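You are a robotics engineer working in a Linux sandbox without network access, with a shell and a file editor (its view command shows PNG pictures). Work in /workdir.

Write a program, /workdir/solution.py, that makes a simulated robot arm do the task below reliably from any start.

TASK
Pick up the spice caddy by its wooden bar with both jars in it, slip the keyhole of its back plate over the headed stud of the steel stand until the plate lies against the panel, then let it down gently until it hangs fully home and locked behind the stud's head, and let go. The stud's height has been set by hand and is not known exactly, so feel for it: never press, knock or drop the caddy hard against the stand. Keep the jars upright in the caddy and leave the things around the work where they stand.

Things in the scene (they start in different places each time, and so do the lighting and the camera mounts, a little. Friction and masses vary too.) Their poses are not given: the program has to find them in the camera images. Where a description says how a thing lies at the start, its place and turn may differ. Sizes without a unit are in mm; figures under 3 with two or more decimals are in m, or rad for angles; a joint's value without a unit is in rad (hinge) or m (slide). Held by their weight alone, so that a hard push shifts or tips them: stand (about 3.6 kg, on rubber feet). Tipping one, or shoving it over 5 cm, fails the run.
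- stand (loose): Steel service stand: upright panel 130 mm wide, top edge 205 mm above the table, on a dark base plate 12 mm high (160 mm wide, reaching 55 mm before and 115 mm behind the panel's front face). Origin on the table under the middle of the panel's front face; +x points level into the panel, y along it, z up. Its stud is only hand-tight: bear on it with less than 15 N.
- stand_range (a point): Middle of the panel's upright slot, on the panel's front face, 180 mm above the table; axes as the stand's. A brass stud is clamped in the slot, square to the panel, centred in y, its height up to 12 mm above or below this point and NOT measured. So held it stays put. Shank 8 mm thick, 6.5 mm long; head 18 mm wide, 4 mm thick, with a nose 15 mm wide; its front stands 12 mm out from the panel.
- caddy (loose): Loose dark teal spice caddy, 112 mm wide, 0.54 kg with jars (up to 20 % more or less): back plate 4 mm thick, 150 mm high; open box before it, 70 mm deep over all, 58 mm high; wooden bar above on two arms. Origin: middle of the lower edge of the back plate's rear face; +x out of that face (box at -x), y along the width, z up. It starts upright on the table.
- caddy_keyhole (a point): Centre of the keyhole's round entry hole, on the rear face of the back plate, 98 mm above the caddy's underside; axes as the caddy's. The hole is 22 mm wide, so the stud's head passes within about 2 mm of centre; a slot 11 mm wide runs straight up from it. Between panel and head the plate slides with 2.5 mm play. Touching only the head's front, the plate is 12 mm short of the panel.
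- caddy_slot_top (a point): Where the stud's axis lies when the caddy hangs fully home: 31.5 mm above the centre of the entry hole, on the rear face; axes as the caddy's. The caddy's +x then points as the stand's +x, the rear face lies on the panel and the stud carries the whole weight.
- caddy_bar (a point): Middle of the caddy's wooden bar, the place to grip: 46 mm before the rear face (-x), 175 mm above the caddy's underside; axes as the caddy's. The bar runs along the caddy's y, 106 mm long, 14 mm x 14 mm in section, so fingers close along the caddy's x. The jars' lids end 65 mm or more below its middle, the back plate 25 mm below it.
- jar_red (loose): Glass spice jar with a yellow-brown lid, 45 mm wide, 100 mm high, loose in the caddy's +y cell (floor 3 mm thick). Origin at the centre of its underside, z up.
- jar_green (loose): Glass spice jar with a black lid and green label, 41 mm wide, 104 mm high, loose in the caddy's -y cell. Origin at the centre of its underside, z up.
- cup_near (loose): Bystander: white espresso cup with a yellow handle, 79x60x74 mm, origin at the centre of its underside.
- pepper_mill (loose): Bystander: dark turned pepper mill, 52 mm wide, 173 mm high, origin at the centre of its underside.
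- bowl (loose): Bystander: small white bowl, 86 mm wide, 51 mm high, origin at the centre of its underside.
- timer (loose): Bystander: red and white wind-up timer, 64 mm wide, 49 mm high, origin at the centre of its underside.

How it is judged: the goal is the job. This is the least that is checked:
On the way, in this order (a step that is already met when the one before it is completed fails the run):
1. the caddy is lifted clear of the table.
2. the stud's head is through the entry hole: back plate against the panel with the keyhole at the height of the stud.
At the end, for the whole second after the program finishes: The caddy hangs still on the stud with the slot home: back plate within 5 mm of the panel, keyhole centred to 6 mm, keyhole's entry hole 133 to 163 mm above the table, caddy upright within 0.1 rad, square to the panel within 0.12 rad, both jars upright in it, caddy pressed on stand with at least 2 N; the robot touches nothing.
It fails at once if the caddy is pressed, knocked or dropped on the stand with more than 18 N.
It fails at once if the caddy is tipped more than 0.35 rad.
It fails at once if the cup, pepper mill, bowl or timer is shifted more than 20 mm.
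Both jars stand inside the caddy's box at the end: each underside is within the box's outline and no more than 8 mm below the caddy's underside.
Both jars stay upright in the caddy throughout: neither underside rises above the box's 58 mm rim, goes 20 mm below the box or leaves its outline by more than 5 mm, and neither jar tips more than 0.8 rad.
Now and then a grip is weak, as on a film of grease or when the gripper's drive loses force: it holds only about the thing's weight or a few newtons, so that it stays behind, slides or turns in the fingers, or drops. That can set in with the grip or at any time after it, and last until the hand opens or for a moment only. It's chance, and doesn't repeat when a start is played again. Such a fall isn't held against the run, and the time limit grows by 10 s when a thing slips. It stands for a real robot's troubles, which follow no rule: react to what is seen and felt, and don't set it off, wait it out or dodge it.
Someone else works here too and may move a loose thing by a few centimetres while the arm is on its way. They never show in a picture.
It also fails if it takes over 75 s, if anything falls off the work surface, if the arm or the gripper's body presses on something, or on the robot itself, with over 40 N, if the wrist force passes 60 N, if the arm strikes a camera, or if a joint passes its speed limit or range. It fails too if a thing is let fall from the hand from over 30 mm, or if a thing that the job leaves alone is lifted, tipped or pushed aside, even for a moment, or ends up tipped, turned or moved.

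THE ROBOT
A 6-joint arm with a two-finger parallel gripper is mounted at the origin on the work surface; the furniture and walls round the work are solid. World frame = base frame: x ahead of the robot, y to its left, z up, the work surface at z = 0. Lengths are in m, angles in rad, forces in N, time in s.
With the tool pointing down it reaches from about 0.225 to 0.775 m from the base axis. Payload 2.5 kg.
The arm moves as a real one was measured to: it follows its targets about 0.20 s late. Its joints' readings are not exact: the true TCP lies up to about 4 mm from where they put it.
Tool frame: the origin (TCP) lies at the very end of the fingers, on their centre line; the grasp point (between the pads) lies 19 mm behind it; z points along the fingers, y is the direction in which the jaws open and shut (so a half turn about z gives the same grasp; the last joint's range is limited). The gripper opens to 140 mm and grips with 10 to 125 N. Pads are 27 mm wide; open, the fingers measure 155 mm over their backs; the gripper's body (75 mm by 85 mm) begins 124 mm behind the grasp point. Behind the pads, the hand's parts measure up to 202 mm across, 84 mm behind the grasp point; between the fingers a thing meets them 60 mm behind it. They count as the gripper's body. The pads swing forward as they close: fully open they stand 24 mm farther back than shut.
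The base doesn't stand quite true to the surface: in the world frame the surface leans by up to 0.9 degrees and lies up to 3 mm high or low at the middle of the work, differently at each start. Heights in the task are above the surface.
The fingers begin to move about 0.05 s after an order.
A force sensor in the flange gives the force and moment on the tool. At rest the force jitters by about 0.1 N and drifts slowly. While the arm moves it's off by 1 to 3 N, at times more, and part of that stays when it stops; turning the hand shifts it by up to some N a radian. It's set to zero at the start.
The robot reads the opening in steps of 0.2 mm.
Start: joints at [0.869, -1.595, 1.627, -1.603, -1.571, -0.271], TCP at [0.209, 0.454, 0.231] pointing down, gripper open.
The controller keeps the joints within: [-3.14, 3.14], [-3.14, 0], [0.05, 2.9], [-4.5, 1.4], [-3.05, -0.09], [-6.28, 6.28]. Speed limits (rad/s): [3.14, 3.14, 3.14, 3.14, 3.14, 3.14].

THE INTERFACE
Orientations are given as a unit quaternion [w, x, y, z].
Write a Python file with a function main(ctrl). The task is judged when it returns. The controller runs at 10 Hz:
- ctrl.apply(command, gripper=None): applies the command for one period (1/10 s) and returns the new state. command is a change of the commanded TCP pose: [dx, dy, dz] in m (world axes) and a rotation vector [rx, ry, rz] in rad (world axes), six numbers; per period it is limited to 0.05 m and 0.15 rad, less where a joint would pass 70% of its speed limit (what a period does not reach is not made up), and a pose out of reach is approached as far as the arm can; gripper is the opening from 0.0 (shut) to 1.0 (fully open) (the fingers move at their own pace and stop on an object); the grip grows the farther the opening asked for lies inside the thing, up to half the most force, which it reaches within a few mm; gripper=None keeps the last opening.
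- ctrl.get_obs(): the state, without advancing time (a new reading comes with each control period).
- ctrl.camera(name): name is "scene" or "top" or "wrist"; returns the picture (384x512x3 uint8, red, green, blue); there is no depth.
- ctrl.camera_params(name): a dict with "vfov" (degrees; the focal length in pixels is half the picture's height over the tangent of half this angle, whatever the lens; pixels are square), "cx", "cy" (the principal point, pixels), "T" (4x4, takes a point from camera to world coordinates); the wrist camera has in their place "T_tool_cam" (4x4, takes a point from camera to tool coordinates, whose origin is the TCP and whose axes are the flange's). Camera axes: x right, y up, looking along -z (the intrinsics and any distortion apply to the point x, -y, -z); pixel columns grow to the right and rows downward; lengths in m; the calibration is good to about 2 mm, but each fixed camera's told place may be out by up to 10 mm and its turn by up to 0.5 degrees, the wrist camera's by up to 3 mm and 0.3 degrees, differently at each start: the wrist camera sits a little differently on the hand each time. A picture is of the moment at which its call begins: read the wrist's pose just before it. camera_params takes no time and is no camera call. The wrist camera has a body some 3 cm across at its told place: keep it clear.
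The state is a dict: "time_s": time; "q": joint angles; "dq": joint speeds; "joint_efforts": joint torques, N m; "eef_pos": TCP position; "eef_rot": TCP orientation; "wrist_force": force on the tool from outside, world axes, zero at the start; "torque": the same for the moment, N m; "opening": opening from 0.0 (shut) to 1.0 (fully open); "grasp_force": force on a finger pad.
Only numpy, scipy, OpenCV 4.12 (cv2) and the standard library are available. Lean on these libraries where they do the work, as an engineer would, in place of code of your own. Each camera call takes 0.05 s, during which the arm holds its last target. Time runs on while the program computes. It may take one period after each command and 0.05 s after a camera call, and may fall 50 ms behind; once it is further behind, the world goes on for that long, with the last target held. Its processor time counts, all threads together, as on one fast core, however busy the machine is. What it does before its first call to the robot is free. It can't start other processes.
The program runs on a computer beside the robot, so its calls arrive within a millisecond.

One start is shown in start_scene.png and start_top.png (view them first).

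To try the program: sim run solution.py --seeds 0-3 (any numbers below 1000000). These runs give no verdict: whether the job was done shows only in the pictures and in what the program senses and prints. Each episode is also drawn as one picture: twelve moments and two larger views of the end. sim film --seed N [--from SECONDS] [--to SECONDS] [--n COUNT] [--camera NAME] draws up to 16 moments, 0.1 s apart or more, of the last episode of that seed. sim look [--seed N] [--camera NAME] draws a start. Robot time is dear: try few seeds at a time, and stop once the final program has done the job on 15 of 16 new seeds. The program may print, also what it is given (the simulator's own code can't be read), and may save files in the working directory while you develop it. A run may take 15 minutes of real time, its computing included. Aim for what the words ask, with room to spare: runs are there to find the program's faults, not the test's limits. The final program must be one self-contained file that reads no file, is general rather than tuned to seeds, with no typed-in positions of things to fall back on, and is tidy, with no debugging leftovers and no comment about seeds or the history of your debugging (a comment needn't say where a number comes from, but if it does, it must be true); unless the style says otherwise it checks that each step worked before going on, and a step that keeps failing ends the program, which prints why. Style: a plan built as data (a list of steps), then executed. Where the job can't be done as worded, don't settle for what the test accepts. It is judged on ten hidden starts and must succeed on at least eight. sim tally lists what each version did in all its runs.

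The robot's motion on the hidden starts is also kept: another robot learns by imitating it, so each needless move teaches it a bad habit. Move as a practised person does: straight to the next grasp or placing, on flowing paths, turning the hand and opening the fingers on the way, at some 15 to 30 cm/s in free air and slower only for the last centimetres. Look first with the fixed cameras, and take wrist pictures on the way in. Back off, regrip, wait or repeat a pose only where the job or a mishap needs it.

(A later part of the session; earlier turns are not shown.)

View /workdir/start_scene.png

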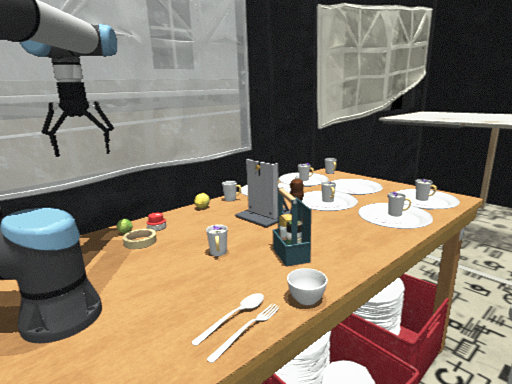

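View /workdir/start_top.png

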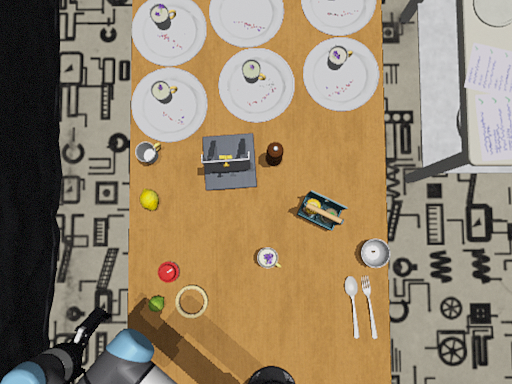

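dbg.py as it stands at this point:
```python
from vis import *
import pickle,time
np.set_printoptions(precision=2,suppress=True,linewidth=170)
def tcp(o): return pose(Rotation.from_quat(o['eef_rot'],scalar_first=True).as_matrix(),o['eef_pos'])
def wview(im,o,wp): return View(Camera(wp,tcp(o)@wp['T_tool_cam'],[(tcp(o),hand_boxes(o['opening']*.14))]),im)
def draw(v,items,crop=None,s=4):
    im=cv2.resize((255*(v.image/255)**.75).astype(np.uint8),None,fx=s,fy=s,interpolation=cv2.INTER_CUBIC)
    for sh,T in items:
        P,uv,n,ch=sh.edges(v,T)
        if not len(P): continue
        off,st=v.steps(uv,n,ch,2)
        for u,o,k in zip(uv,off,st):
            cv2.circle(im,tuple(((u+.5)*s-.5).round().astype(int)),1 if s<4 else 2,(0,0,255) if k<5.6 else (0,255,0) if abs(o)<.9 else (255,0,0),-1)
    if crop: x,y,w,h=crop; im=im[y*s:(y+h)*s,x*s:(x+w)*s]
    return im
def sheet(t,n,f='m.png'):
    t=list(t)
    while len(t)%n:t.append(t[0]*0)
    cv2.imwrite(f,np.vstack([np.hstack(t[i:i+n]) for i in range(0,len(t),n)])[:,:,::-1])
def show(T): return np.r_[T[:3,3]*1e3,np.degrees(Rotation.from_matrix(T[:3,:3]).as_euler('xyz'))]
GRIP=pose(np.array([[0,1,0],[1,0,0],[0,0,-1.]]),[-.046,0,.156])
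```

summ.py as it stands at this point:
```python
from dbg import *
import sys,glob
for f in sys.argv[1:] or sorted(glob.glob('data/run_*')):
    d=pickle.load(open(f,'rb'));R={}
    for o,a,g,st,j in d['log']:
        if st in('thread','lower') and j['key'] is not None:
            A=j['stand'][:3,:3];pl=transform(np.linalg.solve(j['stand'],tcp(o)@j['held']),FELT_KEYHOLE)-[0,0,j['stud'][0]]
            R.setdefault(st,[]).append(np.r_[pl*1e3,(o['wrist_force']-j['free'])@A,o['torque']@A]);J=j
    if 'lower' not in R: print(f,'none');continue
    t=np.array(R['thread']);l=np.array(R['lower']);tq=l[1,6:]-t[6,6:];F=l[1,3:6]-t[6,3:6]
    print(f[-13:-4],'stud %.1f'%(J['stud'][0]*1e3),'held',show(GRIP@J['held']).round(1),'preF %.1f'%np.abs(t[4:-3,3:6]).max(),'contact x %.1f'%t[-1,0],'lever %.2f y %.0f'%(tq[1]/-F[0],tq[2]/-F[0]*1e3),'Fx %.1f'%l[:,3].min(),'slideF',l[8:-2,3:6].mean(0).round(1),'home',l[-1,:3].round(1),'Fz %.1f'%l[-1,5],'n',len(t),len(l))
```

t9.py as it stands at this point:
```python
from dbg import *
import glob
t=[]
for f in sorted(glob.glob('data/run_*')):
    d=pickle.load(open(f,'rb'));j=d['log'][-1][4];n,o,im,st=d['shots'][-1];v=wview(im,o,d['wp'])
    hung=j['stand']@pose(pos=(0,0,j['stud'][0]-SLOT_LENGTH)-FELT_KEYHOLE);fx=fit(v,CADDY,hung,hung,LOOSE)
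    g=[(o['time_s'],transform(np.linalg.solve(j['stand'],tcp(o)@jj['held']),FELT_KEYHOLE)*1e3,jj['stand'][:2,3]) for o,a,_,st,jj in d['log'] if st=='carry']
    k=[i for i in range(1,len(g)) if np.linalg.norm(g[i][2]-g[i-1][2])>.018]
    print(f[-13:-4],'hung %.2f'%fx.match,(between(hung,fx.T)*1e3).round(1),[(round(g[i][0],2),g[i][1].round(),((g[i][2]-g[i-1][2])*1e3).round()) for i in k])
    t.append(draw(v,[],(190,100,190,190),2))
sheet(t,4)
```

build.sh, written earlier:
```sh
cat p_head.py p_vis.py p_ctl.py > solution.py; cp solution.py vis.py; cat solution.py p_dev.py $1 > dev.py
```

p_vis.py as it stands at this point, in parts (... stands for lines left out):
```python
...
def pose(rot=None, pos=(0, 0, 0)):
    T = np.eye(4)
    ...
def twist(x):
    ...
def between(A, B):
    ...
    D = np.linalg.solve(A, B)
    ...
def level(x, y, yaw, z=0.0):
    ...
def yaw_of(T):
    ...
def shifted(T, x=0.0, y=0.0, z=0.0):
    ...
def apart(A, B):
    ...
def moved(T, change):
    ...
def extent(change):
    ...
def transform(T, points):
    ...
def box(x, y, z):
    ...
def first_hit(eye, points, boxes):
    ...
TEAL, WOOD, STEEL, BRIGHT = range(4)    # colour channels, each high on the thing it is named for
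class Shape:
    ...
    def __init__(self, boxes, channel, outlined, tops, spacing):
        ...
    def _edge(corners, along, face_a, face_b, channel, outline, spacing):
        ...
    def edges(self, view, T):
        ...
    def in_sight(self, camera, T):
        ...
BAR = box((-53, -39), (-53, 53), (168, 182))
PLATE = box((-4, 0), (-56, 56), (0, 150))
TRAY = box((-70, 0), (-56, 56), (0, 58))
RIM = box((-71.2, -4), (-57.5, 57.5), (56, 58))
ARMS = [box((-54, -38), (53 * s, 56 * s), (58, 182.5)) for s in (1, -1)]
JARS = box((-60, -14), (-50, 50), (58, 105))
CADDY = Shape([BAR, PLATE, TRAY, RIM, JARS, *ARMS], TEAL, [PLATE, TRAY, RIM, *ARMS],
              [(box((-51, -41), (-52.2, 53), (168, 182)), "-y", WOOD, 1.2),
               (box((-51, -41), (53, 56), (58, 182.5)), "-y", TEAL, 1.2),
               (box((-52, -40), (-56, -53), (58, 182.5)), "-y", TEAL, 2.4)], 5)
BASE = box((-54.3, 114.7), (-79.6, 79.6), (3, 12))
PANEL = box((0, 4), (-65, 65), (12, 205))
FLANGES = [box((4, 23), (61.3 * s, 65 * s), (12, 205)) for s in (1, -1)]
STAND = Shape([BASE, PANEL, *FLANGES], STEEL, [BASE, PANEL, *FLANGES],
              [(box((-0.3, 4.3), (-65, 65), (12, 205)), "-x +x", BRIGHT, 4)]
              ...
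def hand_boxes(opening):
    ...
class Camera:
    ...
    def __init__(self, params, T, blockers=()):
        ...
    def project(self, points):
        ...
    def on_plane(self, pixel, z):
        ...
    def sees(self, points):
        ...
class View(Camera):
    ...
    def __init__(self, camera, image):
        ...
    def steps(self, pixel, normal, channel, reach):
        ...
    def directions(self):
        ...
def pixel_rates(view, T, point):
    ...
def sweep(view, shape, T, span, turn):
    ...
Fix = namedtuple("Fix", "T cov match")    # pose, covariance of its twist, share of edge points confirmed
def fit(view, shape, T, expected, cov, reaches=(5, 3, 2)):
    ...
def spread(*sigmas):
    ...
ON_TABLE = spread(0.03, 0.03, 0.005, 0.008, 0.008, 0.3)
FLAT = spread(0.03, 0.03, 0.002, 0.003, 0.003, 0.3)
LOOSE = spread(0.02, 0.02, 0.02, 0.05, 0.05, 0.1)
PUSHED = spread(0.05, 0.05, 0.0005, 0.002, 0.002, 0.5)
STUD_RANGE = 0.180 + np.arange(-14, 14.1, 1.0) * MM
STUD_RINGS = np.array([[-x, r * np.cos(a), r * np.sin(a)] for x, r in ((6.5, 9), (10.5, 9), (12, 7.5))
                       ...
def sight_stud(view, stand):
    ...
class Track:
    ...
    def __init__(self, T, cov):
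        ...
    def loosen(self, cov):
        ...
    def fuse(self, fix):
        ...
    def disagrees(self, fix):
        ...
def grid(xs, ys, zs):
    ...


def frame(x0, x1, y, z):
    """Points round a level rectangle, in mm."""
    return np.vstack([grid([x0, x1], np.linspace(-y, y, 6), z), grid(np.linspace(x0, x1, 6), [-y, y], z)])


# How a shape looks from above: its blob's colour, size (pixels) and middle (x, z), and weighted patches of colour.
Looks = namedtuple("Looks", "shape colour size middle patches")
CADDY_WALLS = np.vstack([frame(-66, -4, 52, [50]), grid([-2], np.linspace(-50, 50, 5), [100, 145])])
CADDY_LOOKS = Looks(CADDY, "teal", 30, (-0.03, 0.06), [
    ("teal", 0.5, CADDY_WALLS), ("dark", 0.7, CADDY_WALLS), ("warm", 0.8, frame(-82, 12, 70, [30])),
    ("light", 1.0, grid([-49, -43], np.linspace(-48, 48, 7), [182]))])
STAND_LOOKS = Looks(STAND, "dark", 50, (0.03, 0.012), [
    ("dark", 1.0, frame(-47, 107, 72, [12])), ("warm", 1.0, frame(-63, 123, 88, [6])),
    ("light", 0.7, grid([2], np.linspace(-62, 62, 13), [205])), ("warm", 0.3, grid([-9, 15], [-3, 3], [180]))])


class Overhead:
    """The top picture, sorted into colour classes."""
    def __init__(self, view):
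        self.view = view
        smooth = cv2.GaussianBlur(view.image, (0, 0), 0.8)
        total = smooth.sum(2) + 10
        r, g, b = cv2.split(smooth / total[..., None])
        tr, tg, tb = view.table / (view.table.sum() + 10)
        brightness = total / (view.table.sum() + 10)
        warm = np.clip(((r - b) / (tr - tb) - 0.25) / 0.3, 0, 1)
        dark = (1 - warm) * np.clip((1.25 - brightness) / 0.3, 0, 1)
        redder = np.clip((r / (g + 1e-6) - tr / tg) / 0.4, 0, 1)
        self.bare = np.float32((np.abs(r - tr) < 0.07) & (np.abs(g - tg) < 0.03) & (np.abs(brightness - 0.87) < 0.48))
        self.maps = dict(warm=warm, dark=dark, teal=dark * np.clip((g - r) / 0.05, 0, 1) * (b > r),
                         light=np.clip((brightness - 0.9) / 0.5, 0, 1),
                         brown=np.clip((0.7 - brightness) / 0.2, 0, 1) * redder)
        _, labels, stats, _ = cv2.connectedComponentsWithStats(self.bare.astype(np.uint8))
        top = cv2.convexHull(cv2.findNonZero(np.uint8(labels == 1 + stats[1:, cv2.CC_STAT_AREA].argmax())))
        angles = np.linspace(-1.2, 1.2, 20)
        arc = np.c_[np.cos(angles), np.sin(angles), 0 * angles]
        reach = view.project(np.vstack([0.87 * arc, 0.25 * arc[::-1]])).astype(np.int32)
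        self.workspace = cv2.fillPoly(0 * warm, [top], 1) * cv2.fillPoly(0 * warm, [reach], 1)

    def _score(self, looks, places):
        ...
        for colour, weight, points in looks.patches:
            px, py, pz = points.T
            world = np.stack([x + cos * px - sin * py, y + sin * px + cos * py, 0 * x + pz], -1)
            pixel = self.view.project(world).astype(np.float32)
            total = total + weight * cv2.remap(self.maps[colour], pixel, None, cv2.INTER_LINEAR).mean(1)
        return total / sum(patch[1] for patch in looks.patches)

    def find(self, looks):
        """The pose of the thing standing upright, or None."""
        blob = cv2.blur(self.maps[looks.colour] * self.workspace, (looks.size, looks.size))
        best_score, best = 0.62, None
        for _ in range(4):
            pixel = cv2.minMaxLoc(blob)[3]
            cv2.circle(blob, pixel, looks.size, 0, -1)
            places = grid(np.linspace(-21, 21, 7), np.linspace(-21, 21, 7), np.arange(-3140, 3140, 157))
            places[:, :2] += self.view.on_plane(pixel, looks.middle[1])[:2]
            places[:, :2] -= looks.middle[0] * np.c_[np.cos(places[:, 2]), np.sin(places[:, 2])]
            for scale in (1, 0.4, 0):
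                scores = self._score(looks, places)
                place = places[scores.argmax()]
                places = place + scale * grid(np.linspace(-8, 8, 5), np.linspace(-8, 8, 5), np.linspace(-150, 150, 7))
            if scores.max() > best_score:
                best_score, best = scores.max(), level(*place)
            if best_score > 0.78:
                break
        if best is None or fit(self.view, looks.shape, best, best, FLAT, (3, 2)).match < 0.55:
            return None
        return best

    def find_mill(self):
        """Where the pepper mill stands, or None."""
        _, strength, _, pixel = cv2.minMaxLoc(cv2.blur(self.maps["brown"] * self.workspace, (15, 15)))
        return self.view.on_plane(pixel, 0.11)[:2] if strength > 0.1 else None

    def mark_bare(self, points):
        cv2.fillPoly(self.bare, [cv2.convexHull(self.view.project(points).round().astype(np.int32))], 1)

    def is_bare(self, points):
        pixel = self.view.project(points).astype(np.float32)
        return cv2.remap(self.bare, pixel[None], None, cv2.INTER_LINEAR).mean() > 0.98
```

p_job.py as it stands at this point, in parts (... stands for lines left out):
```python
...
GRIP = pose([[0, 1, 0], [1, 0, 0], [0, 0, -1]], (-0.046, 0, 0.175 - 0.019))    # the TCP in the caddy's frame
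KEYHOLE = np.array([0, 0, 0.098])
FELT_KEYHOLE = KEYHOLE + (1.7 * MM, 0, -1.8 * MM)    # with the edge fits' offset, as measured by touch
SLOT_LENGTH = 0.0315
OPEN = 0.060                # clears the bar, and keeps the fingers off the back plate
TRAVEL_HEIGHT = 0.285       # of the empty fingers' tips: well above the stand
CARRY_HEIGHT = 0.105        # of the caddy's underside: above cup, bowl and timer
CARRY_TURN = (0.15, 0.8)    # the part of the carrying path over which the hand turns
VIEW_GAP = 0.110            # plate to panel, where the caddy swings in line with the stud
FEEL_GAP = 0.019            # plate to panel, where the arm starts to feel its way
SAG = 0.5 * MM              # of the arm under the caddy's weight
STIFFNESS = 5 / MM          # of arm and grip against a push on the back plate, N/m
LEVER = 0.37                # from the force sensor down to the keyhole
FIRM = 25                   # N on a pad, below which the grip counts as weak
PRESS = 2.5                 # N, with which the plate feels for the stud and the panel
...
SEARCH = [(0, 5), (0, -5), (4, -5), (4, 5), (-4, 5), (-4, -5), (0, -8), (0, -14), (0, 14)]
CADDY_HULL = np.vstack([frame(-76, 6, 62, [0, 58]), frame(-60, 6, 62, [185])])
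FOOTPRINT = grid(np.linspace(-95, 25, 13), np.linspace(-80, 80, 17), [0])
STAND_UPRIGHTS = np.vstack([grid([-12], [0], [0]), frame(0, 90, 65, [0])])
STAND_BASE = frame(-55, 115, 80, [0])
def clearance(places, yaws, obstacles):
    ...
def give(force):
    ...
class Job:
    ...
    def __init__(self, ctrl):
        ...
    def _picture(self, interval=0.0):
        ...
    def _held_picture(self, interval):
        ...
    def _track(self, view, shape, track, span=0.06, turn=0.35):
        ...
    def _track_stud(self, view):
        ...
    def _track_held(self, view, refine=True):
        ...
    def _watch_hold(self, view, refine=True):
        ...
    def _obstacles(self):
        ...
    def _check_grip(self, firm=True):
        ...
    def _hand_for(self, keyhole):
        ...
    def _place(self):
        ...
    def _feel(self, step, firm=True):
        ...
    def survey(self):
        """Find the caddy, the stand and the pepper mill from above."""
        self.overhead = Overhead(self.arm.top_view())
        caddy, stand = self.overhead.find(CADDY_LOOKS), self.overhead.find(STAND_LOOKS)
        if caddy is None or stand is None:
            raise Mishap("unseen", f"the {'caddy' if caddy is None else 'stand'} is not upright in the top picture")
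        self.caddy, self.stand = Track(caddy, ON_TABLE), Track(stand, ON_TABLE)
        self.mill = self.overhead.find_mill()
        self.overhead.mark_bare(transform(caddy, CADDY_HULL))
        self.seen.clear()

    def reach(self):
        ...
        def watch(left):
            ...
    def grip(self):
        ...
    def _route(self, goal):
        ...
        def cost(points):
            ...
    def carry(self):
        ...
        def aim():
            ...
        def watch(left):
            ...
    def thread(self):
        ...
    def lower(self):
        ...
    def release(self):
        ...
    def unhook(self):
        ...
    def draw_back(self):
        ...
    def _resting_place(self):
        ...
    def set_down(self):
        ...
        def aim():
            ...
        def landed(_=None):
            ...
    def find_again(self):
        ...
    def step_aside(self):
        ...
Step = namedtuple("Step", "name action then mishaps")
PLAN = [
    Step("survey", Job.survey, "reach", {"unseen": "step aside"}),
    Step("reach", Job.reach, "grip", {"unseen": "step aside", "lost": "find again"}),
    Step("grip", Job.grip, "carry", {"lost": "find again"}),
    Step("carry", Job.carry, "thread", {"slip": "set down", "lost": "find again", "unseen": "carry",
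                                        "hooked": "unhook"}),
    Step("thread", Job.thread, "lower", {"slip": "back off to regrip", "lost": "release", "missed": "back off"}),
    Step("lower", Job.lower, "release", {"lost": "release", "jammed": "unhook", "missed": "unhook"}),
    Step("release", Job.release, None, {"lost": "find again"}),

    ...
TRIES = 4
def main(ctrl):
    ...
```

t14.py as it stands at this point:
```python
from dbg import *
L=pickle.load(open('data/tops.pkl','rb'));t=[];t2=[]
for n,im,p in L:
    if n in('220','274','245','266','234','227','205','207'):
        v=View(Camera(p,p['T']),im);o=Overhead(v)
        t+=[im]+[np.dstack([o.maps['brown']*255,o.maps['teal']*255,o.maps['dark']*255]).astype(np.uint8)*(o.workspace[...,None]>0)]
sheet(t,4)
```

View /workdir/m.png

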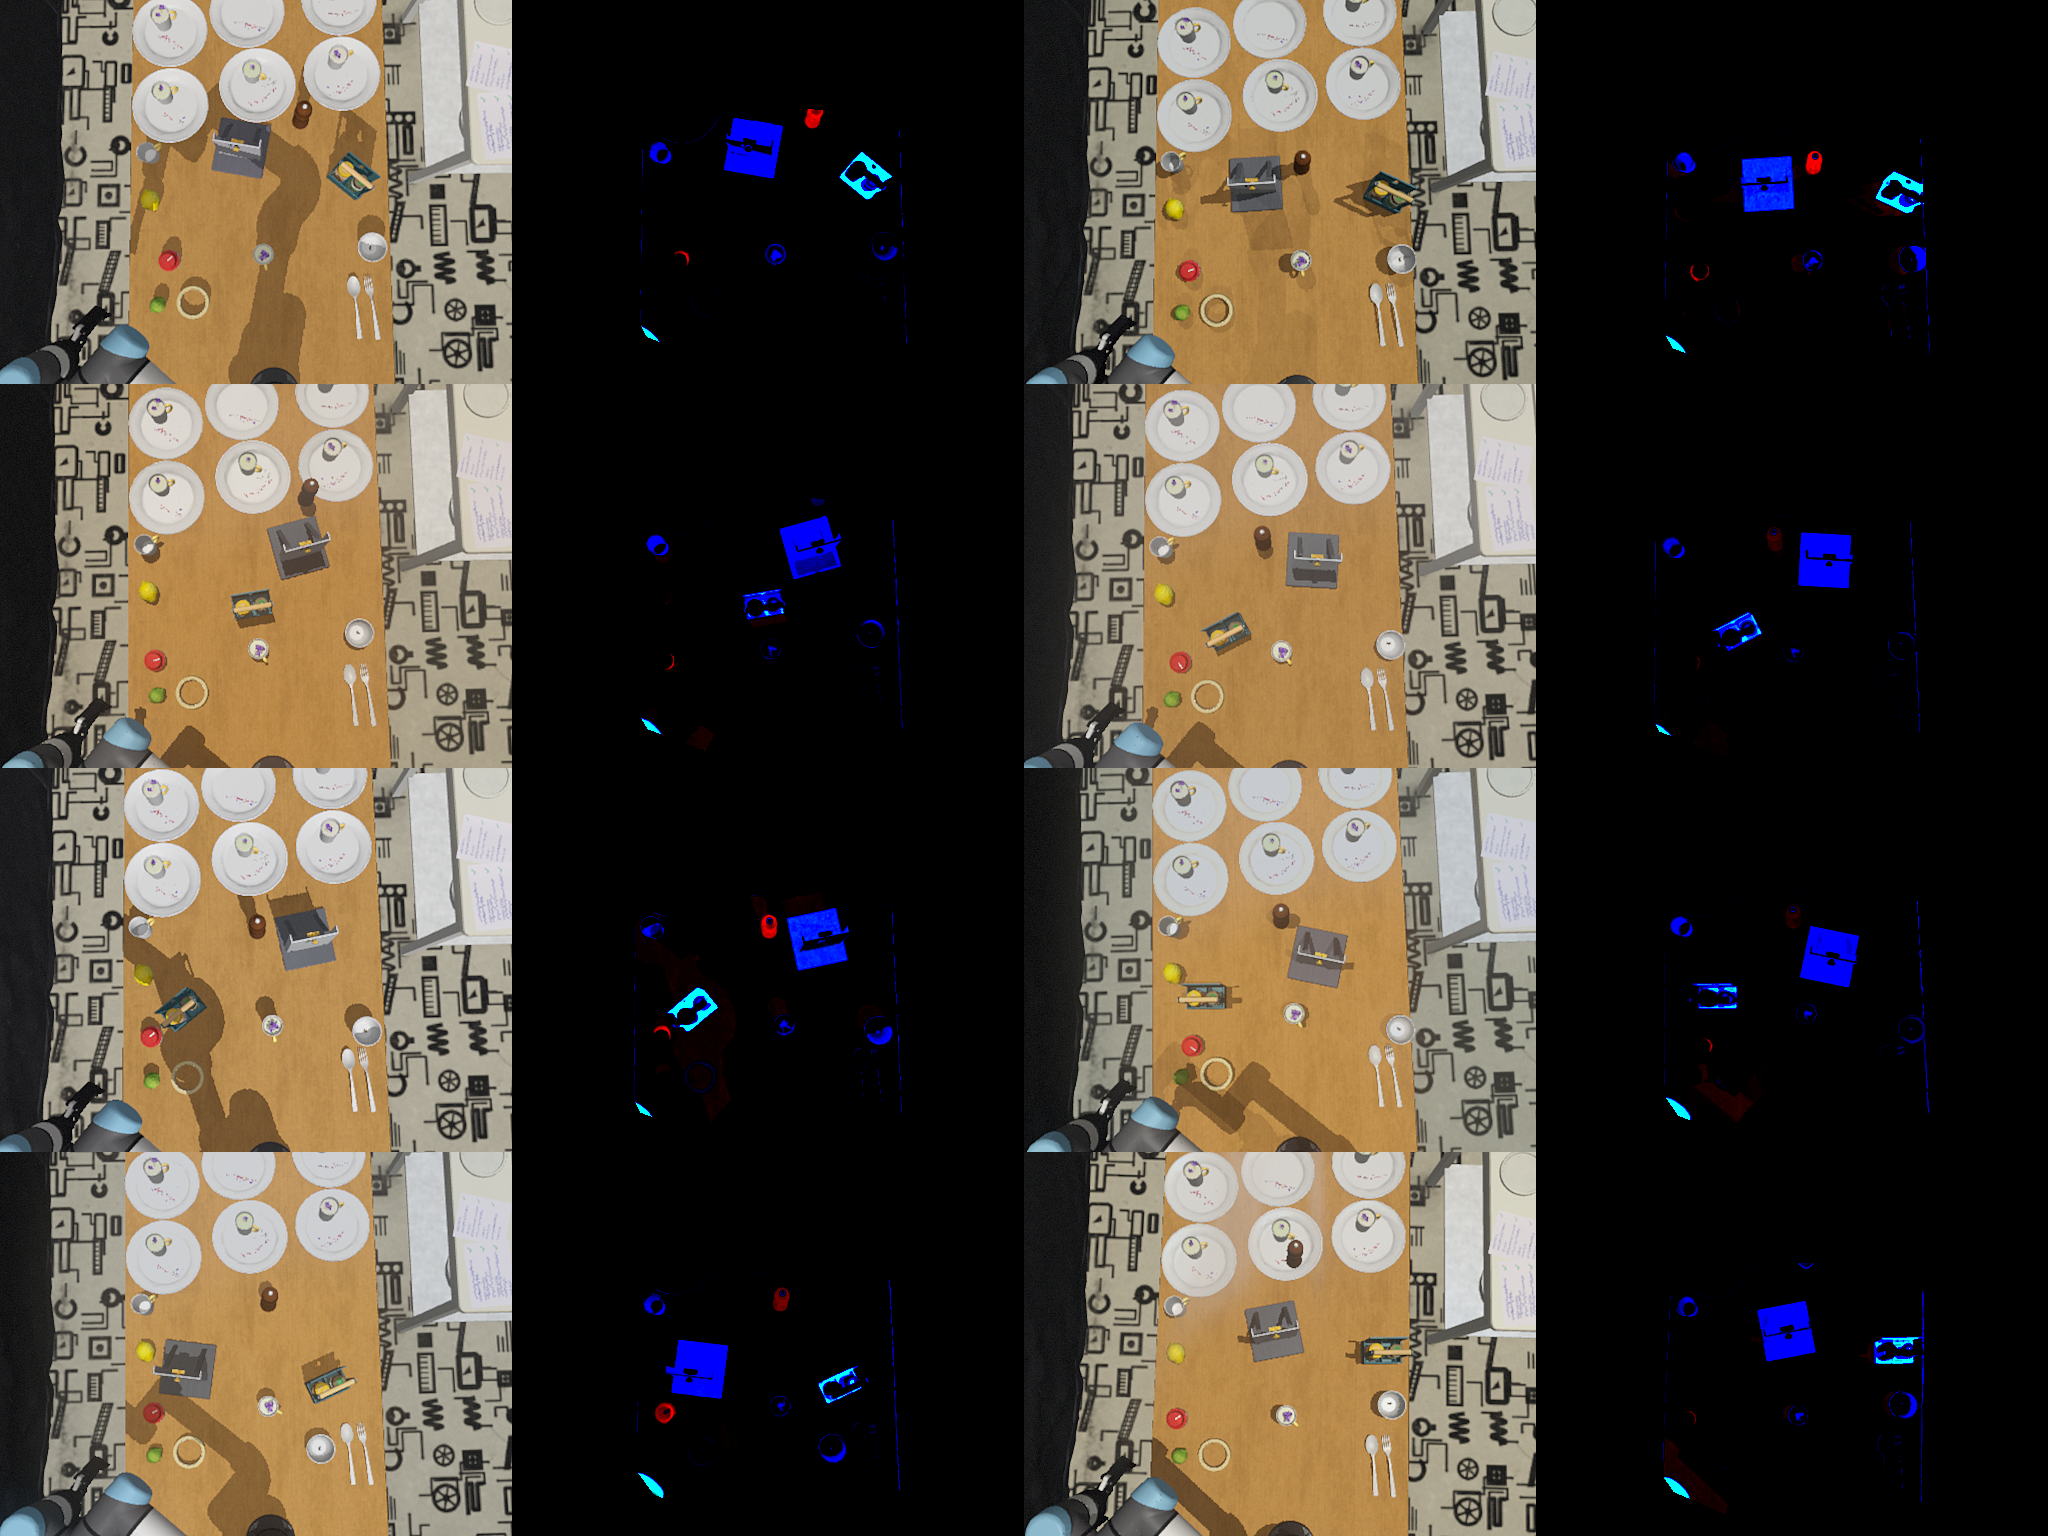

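```bash
cd /workdir && python3 - <<'E'
s=open('p_vis.py').read()
def rep(a,b):
    global s
    assert a in s,a
    s=s.replace(a,b)
rep("""# How a shape looks from above: its blob's colour, size (pixels) and middle (x, z), and weighted patches of colour.
Looks = namedtuple("Looks", "shape colour size middle patches")""","""# How a shape looks from above: its dark blob's size (pixels) and middle (x, z), and weighted patches of colour.
Looks = namedtuple("Looks", "shape size middle patches")""")
rep('Looks(CADDY, "teal", 30,','Looks(CADDY, 30,')
rep('Looks(STAND, "dark", 50,','Looks(STAND, 50,')
rep("""        redder = np.clip((r / (g + 1e-6) - tr / tg) / 0.4, 0, 1)
""","""        hue = (g - b) / np.maximum(r - b, 0.02) / ((tg - tb) / (tr - tb))    # 0 for red, 1 for the table, lit or not
        brown = np.clip((0.3 - np.abs(hue - 0.5)) / 0.1, 0, 1) * np.clip((r - b - 0.07) / 0.05, 0, 1)
""")
rep("brown=np.clip((0.7 - brightness) / 0.2, 0, 1) * redder)","brown=brown * np.clip((0.85 - brightness) / 0.2, 0, 1))")
a=s.index('    def find(self, looks):');b=s.index('    def find_mill')
s=s[:a]+'''    def _place_near(self, looks, pixel):
        """The pose near a pixel at which the colours agree best, and how well they do."""
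        places = grid(np.linspace(-21, 21, 7), np.linspace(-21, 21, 7), np.arange(-3140, 3140, 157))
        places[:, :2] += self.view.on_plane(pixel, looks.middle[1])[:2]
        places[:, :2] -= looks.middle[0] * np.c_[np.cos(places[:, 2]), np.sin(places[:, 2])]
        for scale in (1, 0.4, 0):
            scores = self._score(looks, places)
            place = places[scores.argmax()]
            places = place + scale * grid(np.linspace(-8, 8, 5), np.linspace(-8, 8, 5), np.linspace(-150, 150, 7))
        return level(*place), scores.max()

    def find(self, looks):
        """The pose of the thing standing upright, or None.  Its place is left out of later searches."""
        blob = cv2.blur(self.maps["dark"] * self.workspace, (looks.size, looks.size))
        best_score, best = 0.55, None
        for _ in range(6):
            pixel = cv2.minMaxLoc(blob)[3]
            cv2.circle(blob, pixel, looks.size, 0, -1)
            T, colours = self._place_near(looks, pixel)
            score = (colours + fit(self.view, looks.shape, T, T, FLAT, (3, 2)).match) / 2
            if score > best_score:
                best_score, best = score, T
            if best_score > 0.72:
                break
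        if best is not None:
            self._paint(self.workspace, transform(best, looks.shape.point), 0)
        return best

'''+s[b:]
rep('''    def mark_bare(self, points):
        cv2.fillPoly(self.bare, [cv2.convexHull(self.view.project(points).round().astype(np.int32))], 1)
''','''    def _paint(self, mask, points, value):
        cv2.fillPoly(mask, [cv2.convexHull(self.view.project(points).round().astype(np.int32))], value)

    def mark_bare(self, points):
        self._paint(self.bare, points, 1)
''')
open('p_vis.py','w').write(s)
s=open('p_job.py').read()
rep("caddy, stand = self.overhead.find(CADDY_LOOKS), self.overhead.find(STAND_LOOKS)","stand, caddy = self.overhead.find(STAND_LOOKS), self.overhead.find(CADDY_LOOKS)")
open('p_job.py','w').write(s)
E
sh build.sh; cat > t15.py <<'E'
from dbg import *
L=pickle.load(open('data/tops.pkl','rb'));t=[];R=[]
for n,im,p in L:
    t0=time.process_time();v=View(Camera(p,p['T']),im);o=Overhead(v);r=[];Ts=[]
    for lk in (STAND_LOOKS,CADDY_LOOKS): Ts.append(o.find(lk))
    m=o.find_mill();dt=time.process_time()-t0
    st=cv2.blur(o.maps["brown"] * o.workspace, (15, 15));_,s1,_,px=cv2.minMaxLoc(st);cv2.circle(st,px,25,0,-1)
    im=im.copy()
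    for lk,T in zip((STAND_LOOKS,CADDY_LOOKS),Ts):
        r+=[0,0,0,0] if T is None else [o._score(lk,np.array([[T[0,3],T[1,3],yaw_of(T)]]))[0],fit(v,lk.shape,T,T,FLAT,(3,2)).match,yaw_of(T)]
        if T is not None:
            a,b=v.project(transform(T,np.array([[0,0,.1],[.1,0,.1]]))).astype(int);cv2.arrowedLine(im,a,b,(0,255,0),1)
        # best rival once the thing is blanked
        blob = cv2.blur(o.maps["dark"] * o.workspace, (lk.size, lk.size));b=0
        for _ in range(5):
            px2=cv2.minMaxLoc(blob)[3];cv2.circle(blob,px2,lk.size,0,-1);U,c=o._place_near(lk,px2);b=max(b,(c+fit(v,lk.shape,U,U,FLAT,(3,2)).match)/2)
        if T is not None:r.append(b)
    if m is not None: cv2.circle(im,px,12,(0,255,255),1)
    R.append(r+[s1,st.max(),dt]);t.append(im[95:290,110:410])
    if min(r[0]+r[1],r[4]+r[5])<1.45 or s1<.35 or st.max()>.15: print(n,np.array(R[-1]))
R=np.array(R);print(R.min(0),R.max(0),np.median(R,0),sep='\n')
sheet(t[:48],7,'m.png');sheet(t[48:],7,'m2.png')
E
OMP_NUM_THREADS=1 python3 t15.py
```

View /workdir/m2.png

```text
cap12 [ 0.86  0.95 -0.28  0.38  0.59  1.    0.47  0.39  0.66  0.33  0.14]
220 [0.91 0.95 0.24 0.36 0.7  0.99 0.15 0.33 0.27 0.2  0.16]
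222 [0.89 0.97 0.23 0.34 0.74 0.97 0.23 0.34 0.44 0.2  0.17]
231 [ 0.87  0.94 -0.07  0.38  0.74  0.94 -0.26  0.41  0.64  0.16  0.15]
245 [ 0.9   0.92 -0.24  0.35  0.72  0.95 -0.03  0.39  0.65  0.23  0.13]
248 [0.91 0.94 0.16 0.34 0.76 0.94 0.24 0.35 0.48 0.22 0.14]
261 [ 0.89  0.99 -0.19  0.45  0.    0.    0.    0.    0.61  0.14  0.38]
262 [0.91 0.95 0.16 0.39 0.7  0.98 0.36 0.36 0.53 0.17 0.14]
266 [ 0.86  0.99 -0.16  0.44  0.82  0.98  0.4   0.37  0.62  0.16  0.14]
274 [0.89 0.95 0.23 0.41 0.74 0.93 0.06 0.39 0.13 0.02 0.13]
277 [ 0.92  0.91 -0.26  0.37  0.76  0.94 -0.36  0.4   0.49  0.22  0.15]
[ 0.81  0.74 -0.31  0.32  0.    0.   -0.7   0.    0.13  0.01  0.12]
[0.97 1.   0.29 0.48 0.92 1.   0.99 0.46 0.88 0.33 0.38]
[ 0.9   0.97 -0.03  0.37  0.8   0.98  0.05  0.35  0.79  0.07  0.14]
```

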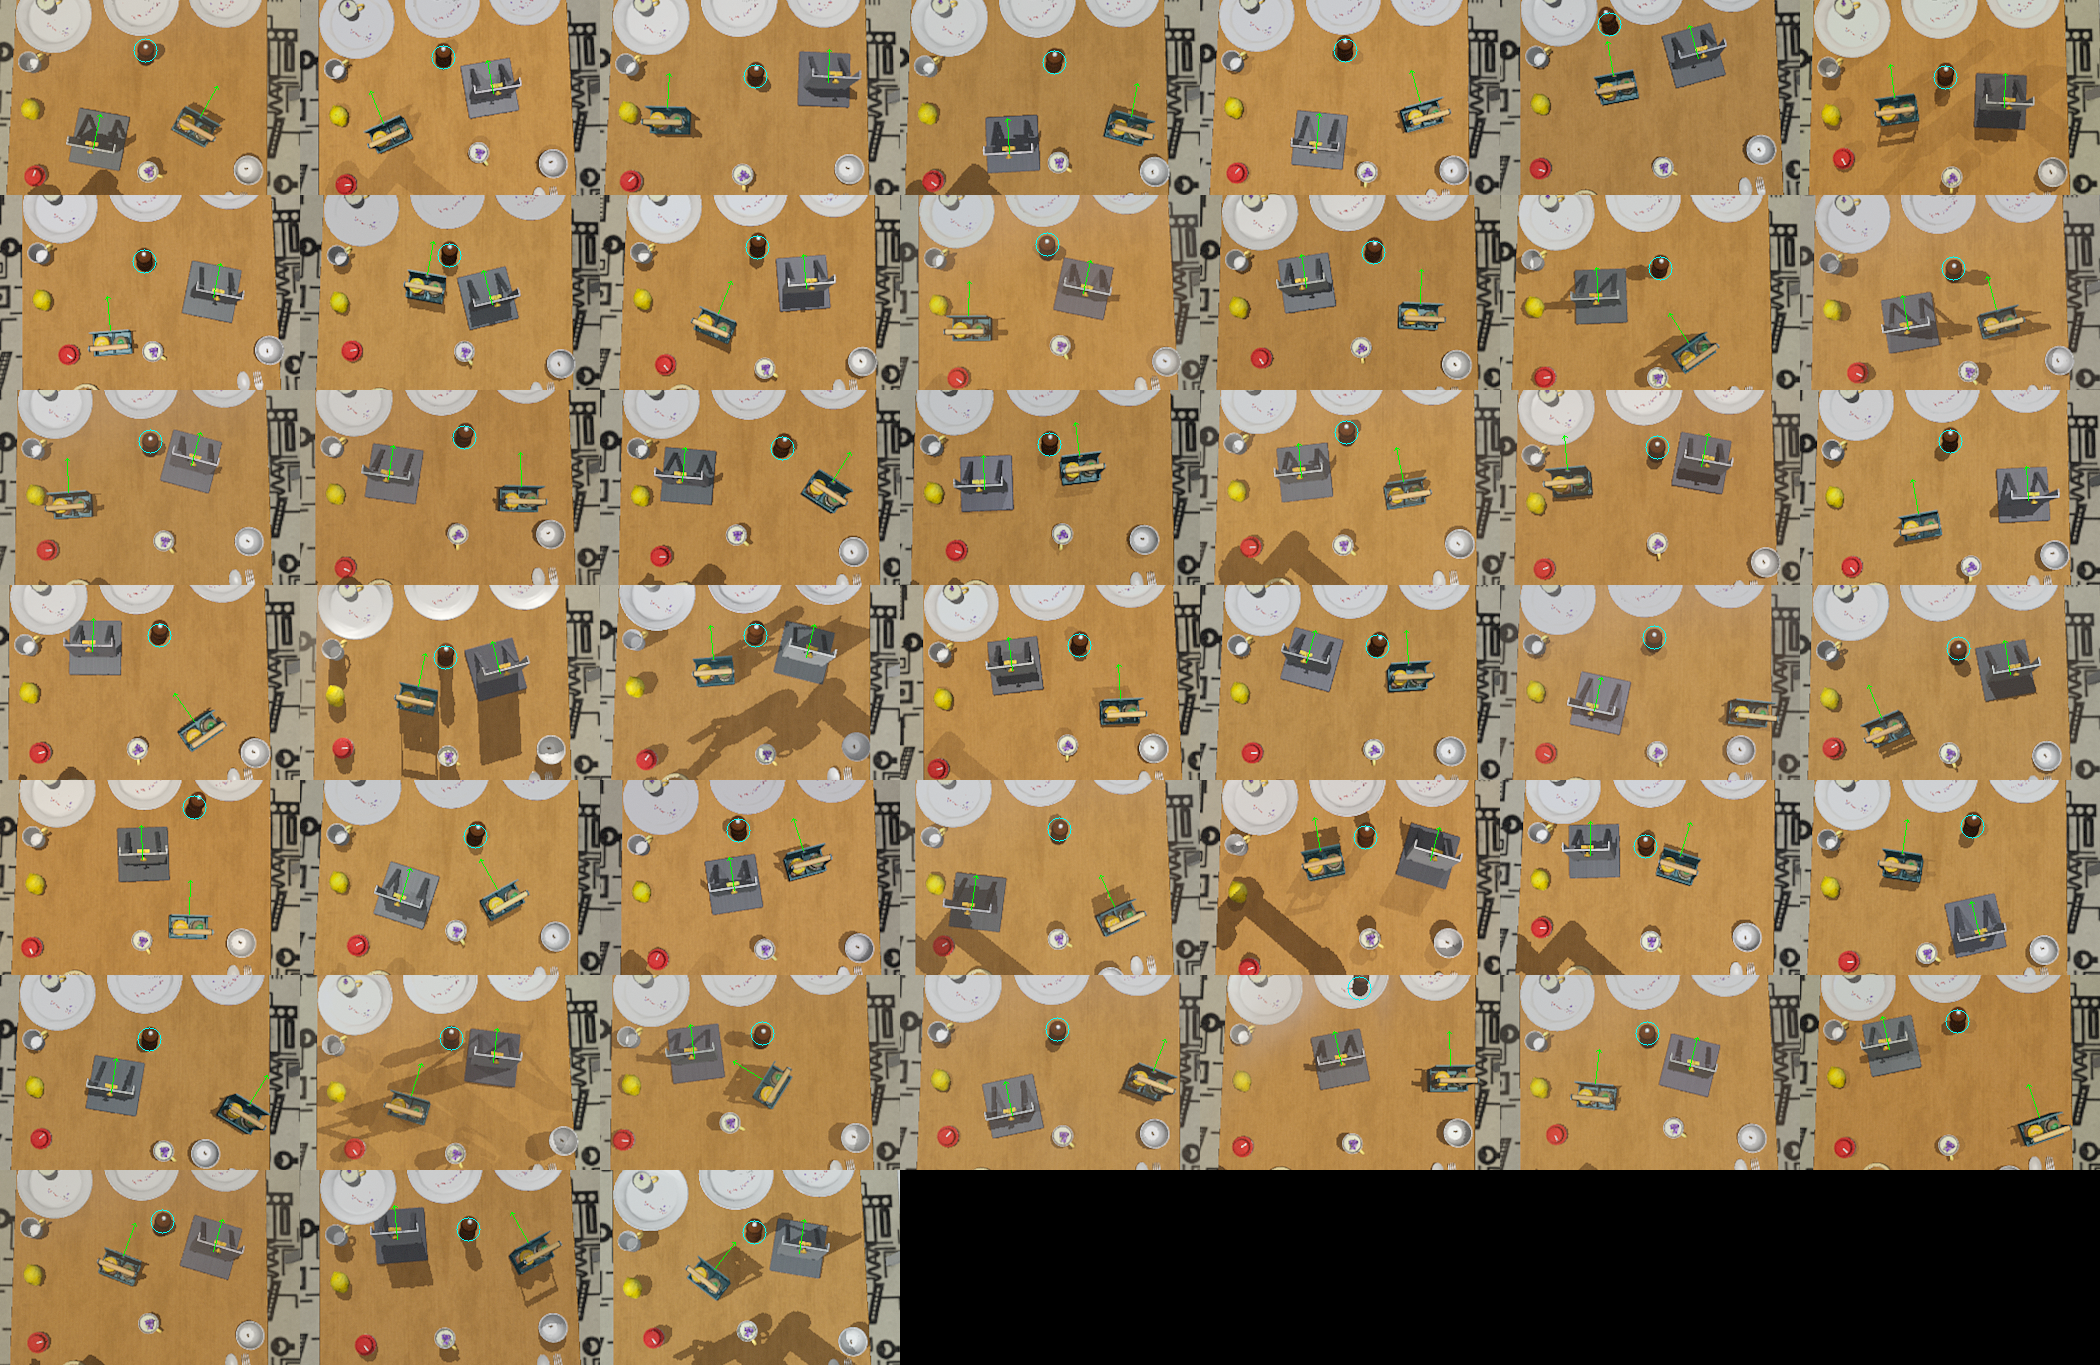

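```bash
cd /workdir && cat > t16.py <<'E'
from dbg import *
L=pickle.load(open('data/tops.pkl','rb'))
n,im,p=[x for x in L if x[0]=='261'][0]
v=View(Camera(p,p['T']),im);o=Overhead(v);o.find(STAND_LOOKS);lk=CADDY_LOOKS
blob = cv2.blur(o.maps["dark"] * o.workspace, (lk.size, lk.size))
for _ in range(8):
    px=cv2.minMaxLoc(blob)[3];b=blob.max();cv2.circle(blob,px,lk.size,0,-1);U,c=o._place_near(lk,px);print(px,b,show(U),c,fit(v,lk.shape,U,U,FLAT,(3,2)).match)
sheet([im,np.dstack([o.workspace*100,o.bare*100,o.maps['dark']*255]).astype(np.uint8)],2)
E
python3 t16.py
```

View /workdir/m.png

```text
(372, 223) 0.4779139 [ 547.5  -296.68    0.      0.      0.     -3.84] 0.5435352 0.30049261083743845
(141, 159) 0.26196906 [683.79 390.82   0.     0.     0.    67.55] 0.4563359 0.16374269005847952
(351, 245) 0.23238955 [ 429.85 -264.18    0.      0.      0.    -97.23] 0.5576429 0.48663101604278075
(372, 267) 0.19259447 [ 420.26 -287.86    0.      0.      0.    -32.14] 0.43185246 0.3333333333333333
(336, 219) 0.15488449 [ 552.05 -236.86    0.      0.      0.     -3.27] 0.5363211 0.36585365853658536
(392, 200) 0.130549 [ 575.88 -349.33    0.      0.      0.     88.81] 0.39740062 0.2885572139303483
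(372, 333) 0.1107396 [ 200.48 -307.57    0.      0.      0.    -80.56] 0.4579005 0.12777777777777777
(372, 299) 0.110621504 [ 321.04 -363.38    0.      0.      0.    -72.71] 0.3583548 0.022099447513812154
```

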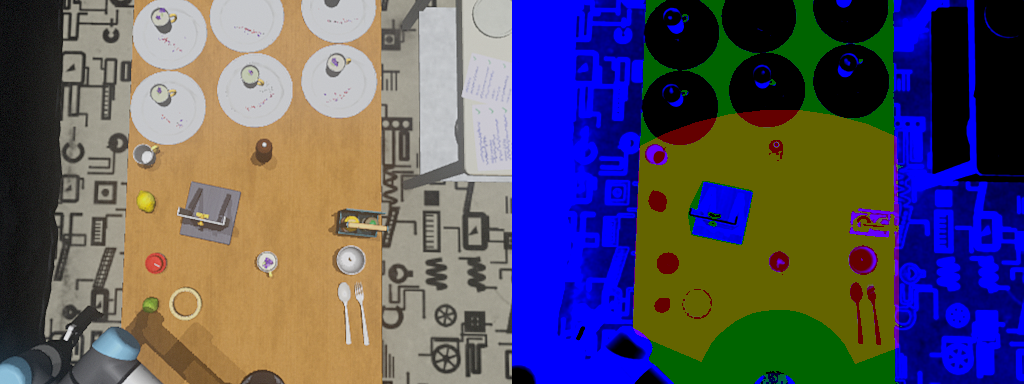

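```bash
cd /workdir && python3 - <<'E'
s=open('p_vis.py').read()
def rep(a,b):
    global s
    assert a in s,a
    s=s.replace(a,b)
rep("np.linspace(-21, 21, 7), np.linspace(-21, 21, 7)","np.linspace(-32, 32, 9), np.linspace(-32, 32, 9)")
rep("cv2.circle(blob, pixel, looks.size, 0, -1)","cv2.circle(blob, pixel, 2 * looks.size // 3, 0, -1)")
rep("""        self.workspace = cv2.fillPoly(0 * warm, [top], 1) * cv2.fillPoly(0 * warm, [reach], 1)
""","""        inner = cv2.erode(cv2.fillPoly(0 * warm, [top], 1), np.ones((9, 9)))
        self.workspace = inner * cv2.fillPoly(0 * warm, [reach], 1)
""")
open('p_vis.py','w').write(s)
E
sh build.sh; OMP_NUM_THREADS=1 python3 t15.py
cat > t17.py <<'E'
# stress: shift hue/glare/gain and mirror-free perturbations; compare with the unperturbed answer
from dbg import *
L=pickle.load(open('data/tops.pkl','rb'));rng=np.random.default_rng(0);bad=0;N=0
def go(im,p):
    o=Overhead(View(Camera(p,p['T']),im));return o.find(STAND_LOOKS),o.find(CADDY_LOOKS),o.find_mill()
for n,im,p in L:
    a=go(im,p)
    for k in range(3):
        g=rng.uniform(.8,1.1)*rng.uniform(.94,1.06,3);add=rng.uniform(0,14)*np.array([1,rng.uniform(.85,1),rng.uniform(.7,1)])
        b=go(np.clip(im*g+add,0,255).astype(np.uint8),p);N+=1
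        e=[9 if y is None else extent(between(x,y)) for x,y in zip(a[:2],b[:2])]+[9 if b[2] is None else np.linalg.norm(a[2]-b[2]) if a[2] is not None else 0]
        if max(e[:2])>.015 or e[2]>.03: bad+=1;print(n,g,add,np.array(e))
print(bad,N)
E
python3 t17.py
```

```text
cap12 [ 0.88  0.95 -0.26  0.35  0.59  1.    0.45  0.32  0.66  0.33  0.18]
220 [0.91 0.95 0.24 0.36 0.7  0.99 0.16 0.33 0.27 0.2  0.16]
222 [0.9  0.98 0.23 0.37 0.74 0.97 0.19 0.38 0.44 0.2  0.17]
231 [ 0.87  0.94 -0.07  0.38  0.74  0.94 -0.26  0.41  0.64  0.16  0.22]
245 [ 0.9   0.92 -0.23  0.37  0.72  0.97 -0.02  0.39  0.65  0.23  0.17]
248 [0.9  0.93 0.16 0.35 0.76 0.94 0.24 0.36 0.48 0.22 0.17]
262 [0.91 0.95 0.16 0.41 0.7  0.97 0.36 0.37 0.53 0.17 0.16]
266 [ 0.86  0.99 -0.16  0.43  0.83  0.98  0.4   0.4   0.62  0.16  0.18]
274 [0.89 0.95 0.23 0.38 0.74 0.93 0.05 0.39 0.13 0.02 0.17]
277 [ 0.92  0.91 -0.26  0.38  0.75  0.94 -0.36  0.38  0.49  0.22  0.17]
[ 0.81  0.73 -0.31  0.34  0.59  0.87 -0.69  0.31  0.13  0.01  0.15]
[0.97 1.   0.28 0.48 0.92 1.   0.99 0.47 0.88 0.33 0.23]
[ 0.9   0.97 -0.03  0.38  0.8   0.98  0.03  0.37  0.79  0.07  0.17]
cap12 [0.92 0.95 0.9 ] [10.42 10.19  7.73] [0.   0.   0.45]
220 [0.99 1.08 1.04] [6.99 6.15 6.84] [0.   0.   0.64]
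226 [0.8  0.88 0.83] [11.48 11.3   8.82] [0.   0.   0.43]
274 [0.99 0.97 0.93] [2.58 2.21 2.06] [0. 0. 9.]
274 [0.79 0.83 0.79] [5.23 4.46 5.1 ] [0. 0. 9.]
274 [1.   1.08 1.05] [11.51 10.09  8.68] [0. 0. 9.]
6 279
```

```bash
cd /workdir && mv data/run_* old/; sim run dev.py --seeds 100,224,234,261,243 | grep -v drawn; python3 summ.py; python3 t9.py
```

View /workdir/m.png

```text
seed 100: ran (16.35 s)
  peaks (forces smoothed over 0.04 s; joint_speed as a share of its limit): {'wrist_N': 6.36, 'joint_speed': 0.41}
  printed:
    15.0 s: the caddy hangs home on the stud.
    data/run_220311680.pkl
seed 224: ran (14.95 s)
  peaks (forces smoothed over 0.04 s; joint_speed as a share of its limit): {'wrist_N': 6.09, 'joint_speed': 0.44}
  printed:
    13.6 s: the caddy hangs home on the stud.
    data/run_220245586.pkl
seed 234: ran (15.45 s)
  peaks (forces smoothed over 0.04 s; joint_speed as a share of its limit): {'wrist_N': 6.45, 'joint_speed': 0.45}
  printed:
    14.1 s: the caddy hangs home on the stud.
    data/run_220277920.pkl
seed 261: ran (16.85 s)
  peaks (forces smoothed over 0.04 s; joint_speed as a share of its limit): {'wrist_N': 6.02, 'joint_speed': 0.34}; upsets: ['stand was moved 34 mm at 8.1 s']
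  printed:
    15.5 s: the caddy hangs home on the stud.
    data/run_220257012.pkl
seed 243: ran (15.45 s)
  peaks (forces smoothed over 0.04 s; joint_speed as a share of its limit): {'wrist_N': 7.21, 'joint_speed': 0.28}
  printed:
    14.1 s: the caddy hangs home on the stud.
    data/run_220353937.pkl
5 run
220245586 stud 188.6 held [ 1.9  2.  -6.5  0.7  0.   0. ] preF 0.7 contact x 0.7 lever 0.43 y -43 Fx -3.3 slideF [-0.   0.   0.1] home [  0.5   0.  -31.1] Fz 4.0 n 27 21
220257012 stud 180.7 held [ 0.2 -0.3 -0.2 -0.1  0.1 -0.4] preF 0.5 contact x 0.5 lever 0.40 y -59 Fx -2.2 slideF [ 0.1 -0.2  0.4] home [  0.   -0.1 -30.3] Fz 3.1 n 27 20
220277920 stud 187.3 held [ 0.8  0.2 -7.5  0.2  0.2  0. ] preF 0.5 contact x 0.8 lever 0.37 y -31 Fx -2.7 slideF [-0.4  0.2  0.2] home [  0.5   0.1 -33.2] Fz 4.4 n 27 24
220311680 stud 179.4 held [-1.  -0.8 -0.9 -0.   0.2 -0.4] preF 0.7 contact x 0.2 lever 0.31 y -42 Fx -4.4 slideF [-0.2  0.1  0.1] home [ -0.2  -0.1 -31. ] Fz 4.8 n 27 21
220353937 stud 178.8 held [-0.7 -0.7 -0.8  0.   0.5 -0.4] preF 0.6 contact x 0.3 lever 0.35 y -50 Fx -4.6 slideF [0.5 0.1 0.1] home [ -0.2   0.1 -30.9] Fz 6.6 n 27 21
220245586 hung 0.78 [  1.7   0.5   1.2   0.3 -27.4  -1.4] []
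220257012 hung 0.80 [  0.9  -0.5  -0.1  -1.2 -21.6  -6.3] [(8.4, array([-37., -30., 195.]), array([-8., 33.]))]
220277920 hung 0.94 [  1.4   0.1  -1.8  -0.7 -23.1  -0.7] []
220311680 hung 0.87 [  0.4  -0.8   0.9  -6.9 -21.3  -4.3] [(6.55, array([ -39., -183.,  203.]), array([ 6., 22.]))]
220353937 hung 0.84 [  1.   -0.7   2.1  -5.2 -14.5  -3.8] []
```

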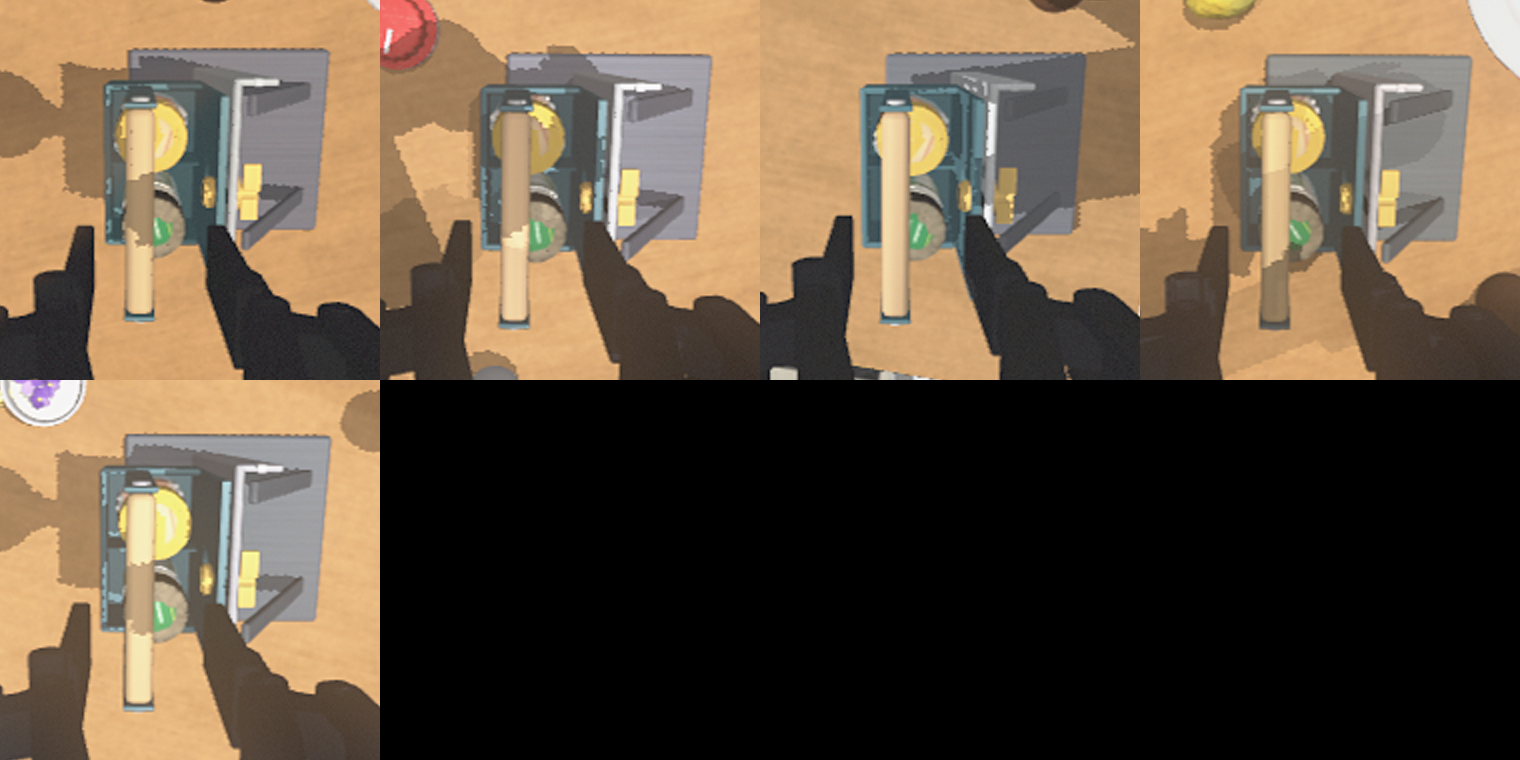

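```bash
cd /workdir && awk 'length>120' solution.py | wc -l; python3 -m pyflakes solution.py 2>&1 | head; md5sum solution.py; sim run solution.py --seeds 300-307
```

```text
0
abb7112fe62d0d10c46fac65663d116f  solution.py
seed 300: ran (15.0 s)
  peaks (forces smoothed over 0.04 s; joint_speed as a share of its limit): {'wrist_N': 7.21, 'joint_speed': 0.29}
  printed:
    13.7 s: the caddy hangs home on the stud.
seed 301: ran (23.5 s)
  peaks (forces smoothed over 0.04 s; joint_speed as a share of its limit): {'wrist_N': 7.15, 'joint_speed': 0.51}; upsets: ['stand was moved 23 mm at 8.3 s']
  printed:
    11.6 s, thread: the stud's head did not pass through the keyhole
    22.1 s: the caddy hangs home on the stud.
seed 302: ran (16.2 s)
  peaks (forces smoothed over 0.04 s; joint_speed as a share of its limit): {'wrist_N': 7.17, 'joint_speed': 0.37}; upsets: ['stand was moved 35 mm at 8.3 s']
  printed:
    14.8 s: the caddy hangs home on the stud.
seed 303: ran (14.85 s)
  peaks (forces smoothed over 0.04 s; joint_speed as a share of its limit): {'wrist_N': 7.27, 'joint_speed': 0.51}
  printed:
    13.5 s: the caddy hangs home on the stud.
seed 304: ran (15.6 s)
  peaks (forces smoothed over 0.04 s; joint_speed as a share of its limit): {'wrist_N': 6.06, 'joint_speed': 0.26}
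  printed:
    14.2 s: the caddy hangs home on the stud.
seed 305: ran (21.67 s, 0.07 s of it while the program computed)
  peaks (forces smoothed over 0.04 s; joint_speed as a share of its limit): {'wrist_N': 17.37, 'joint_speed': 0.32}; upsets: ['stand was moved 32 mm at 6.4 s']
  printed:
    6.5 s, carry: the caddy is slipping in the fingers
    20.3 s: the caddy hangs home on the stud.
seed 306: ran (14.75 s)
  peaks (forces smoothed over 0.04 s; joint_speed as a share of its limit): {'wrist_N': 6.33, 'joint_speed': 0.47}; upsets: ['stand was moved 31 mm at 5.5 s']
  printed:
    13.4 s: the caddy hangs home on the stud.
seed 307: ran (15.5 s)
  peaks (forces smoothed over 0.04 s; joint_speed as a share of its limit): {'wrist_N': 7.26, 'joint_speed': 0.49}
  printed:
    14.2 s: the caddy hangs home on the stud.
seed 300 drawn, picture: /workdir/pics/film_67_300.png
seed 301 drawn, picture: /workdir/pics/film_67_301.png
seed 302 drawn, picture: /workdir/pics/film_67_302.png
seed 303 drawn, picture: /workdir/pics/film_67_303.png
seed 304 drawn, picture: /workdir/pics/film_67_304.png
seed 305 drawn, picture: /workdir/pics/film_67_305.png
seed 306 drawn, picture: /workdir/pics/film_67_306.png
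seed 307 drawn, picture: /workdir/pics/film_67_307.png
8 run
```

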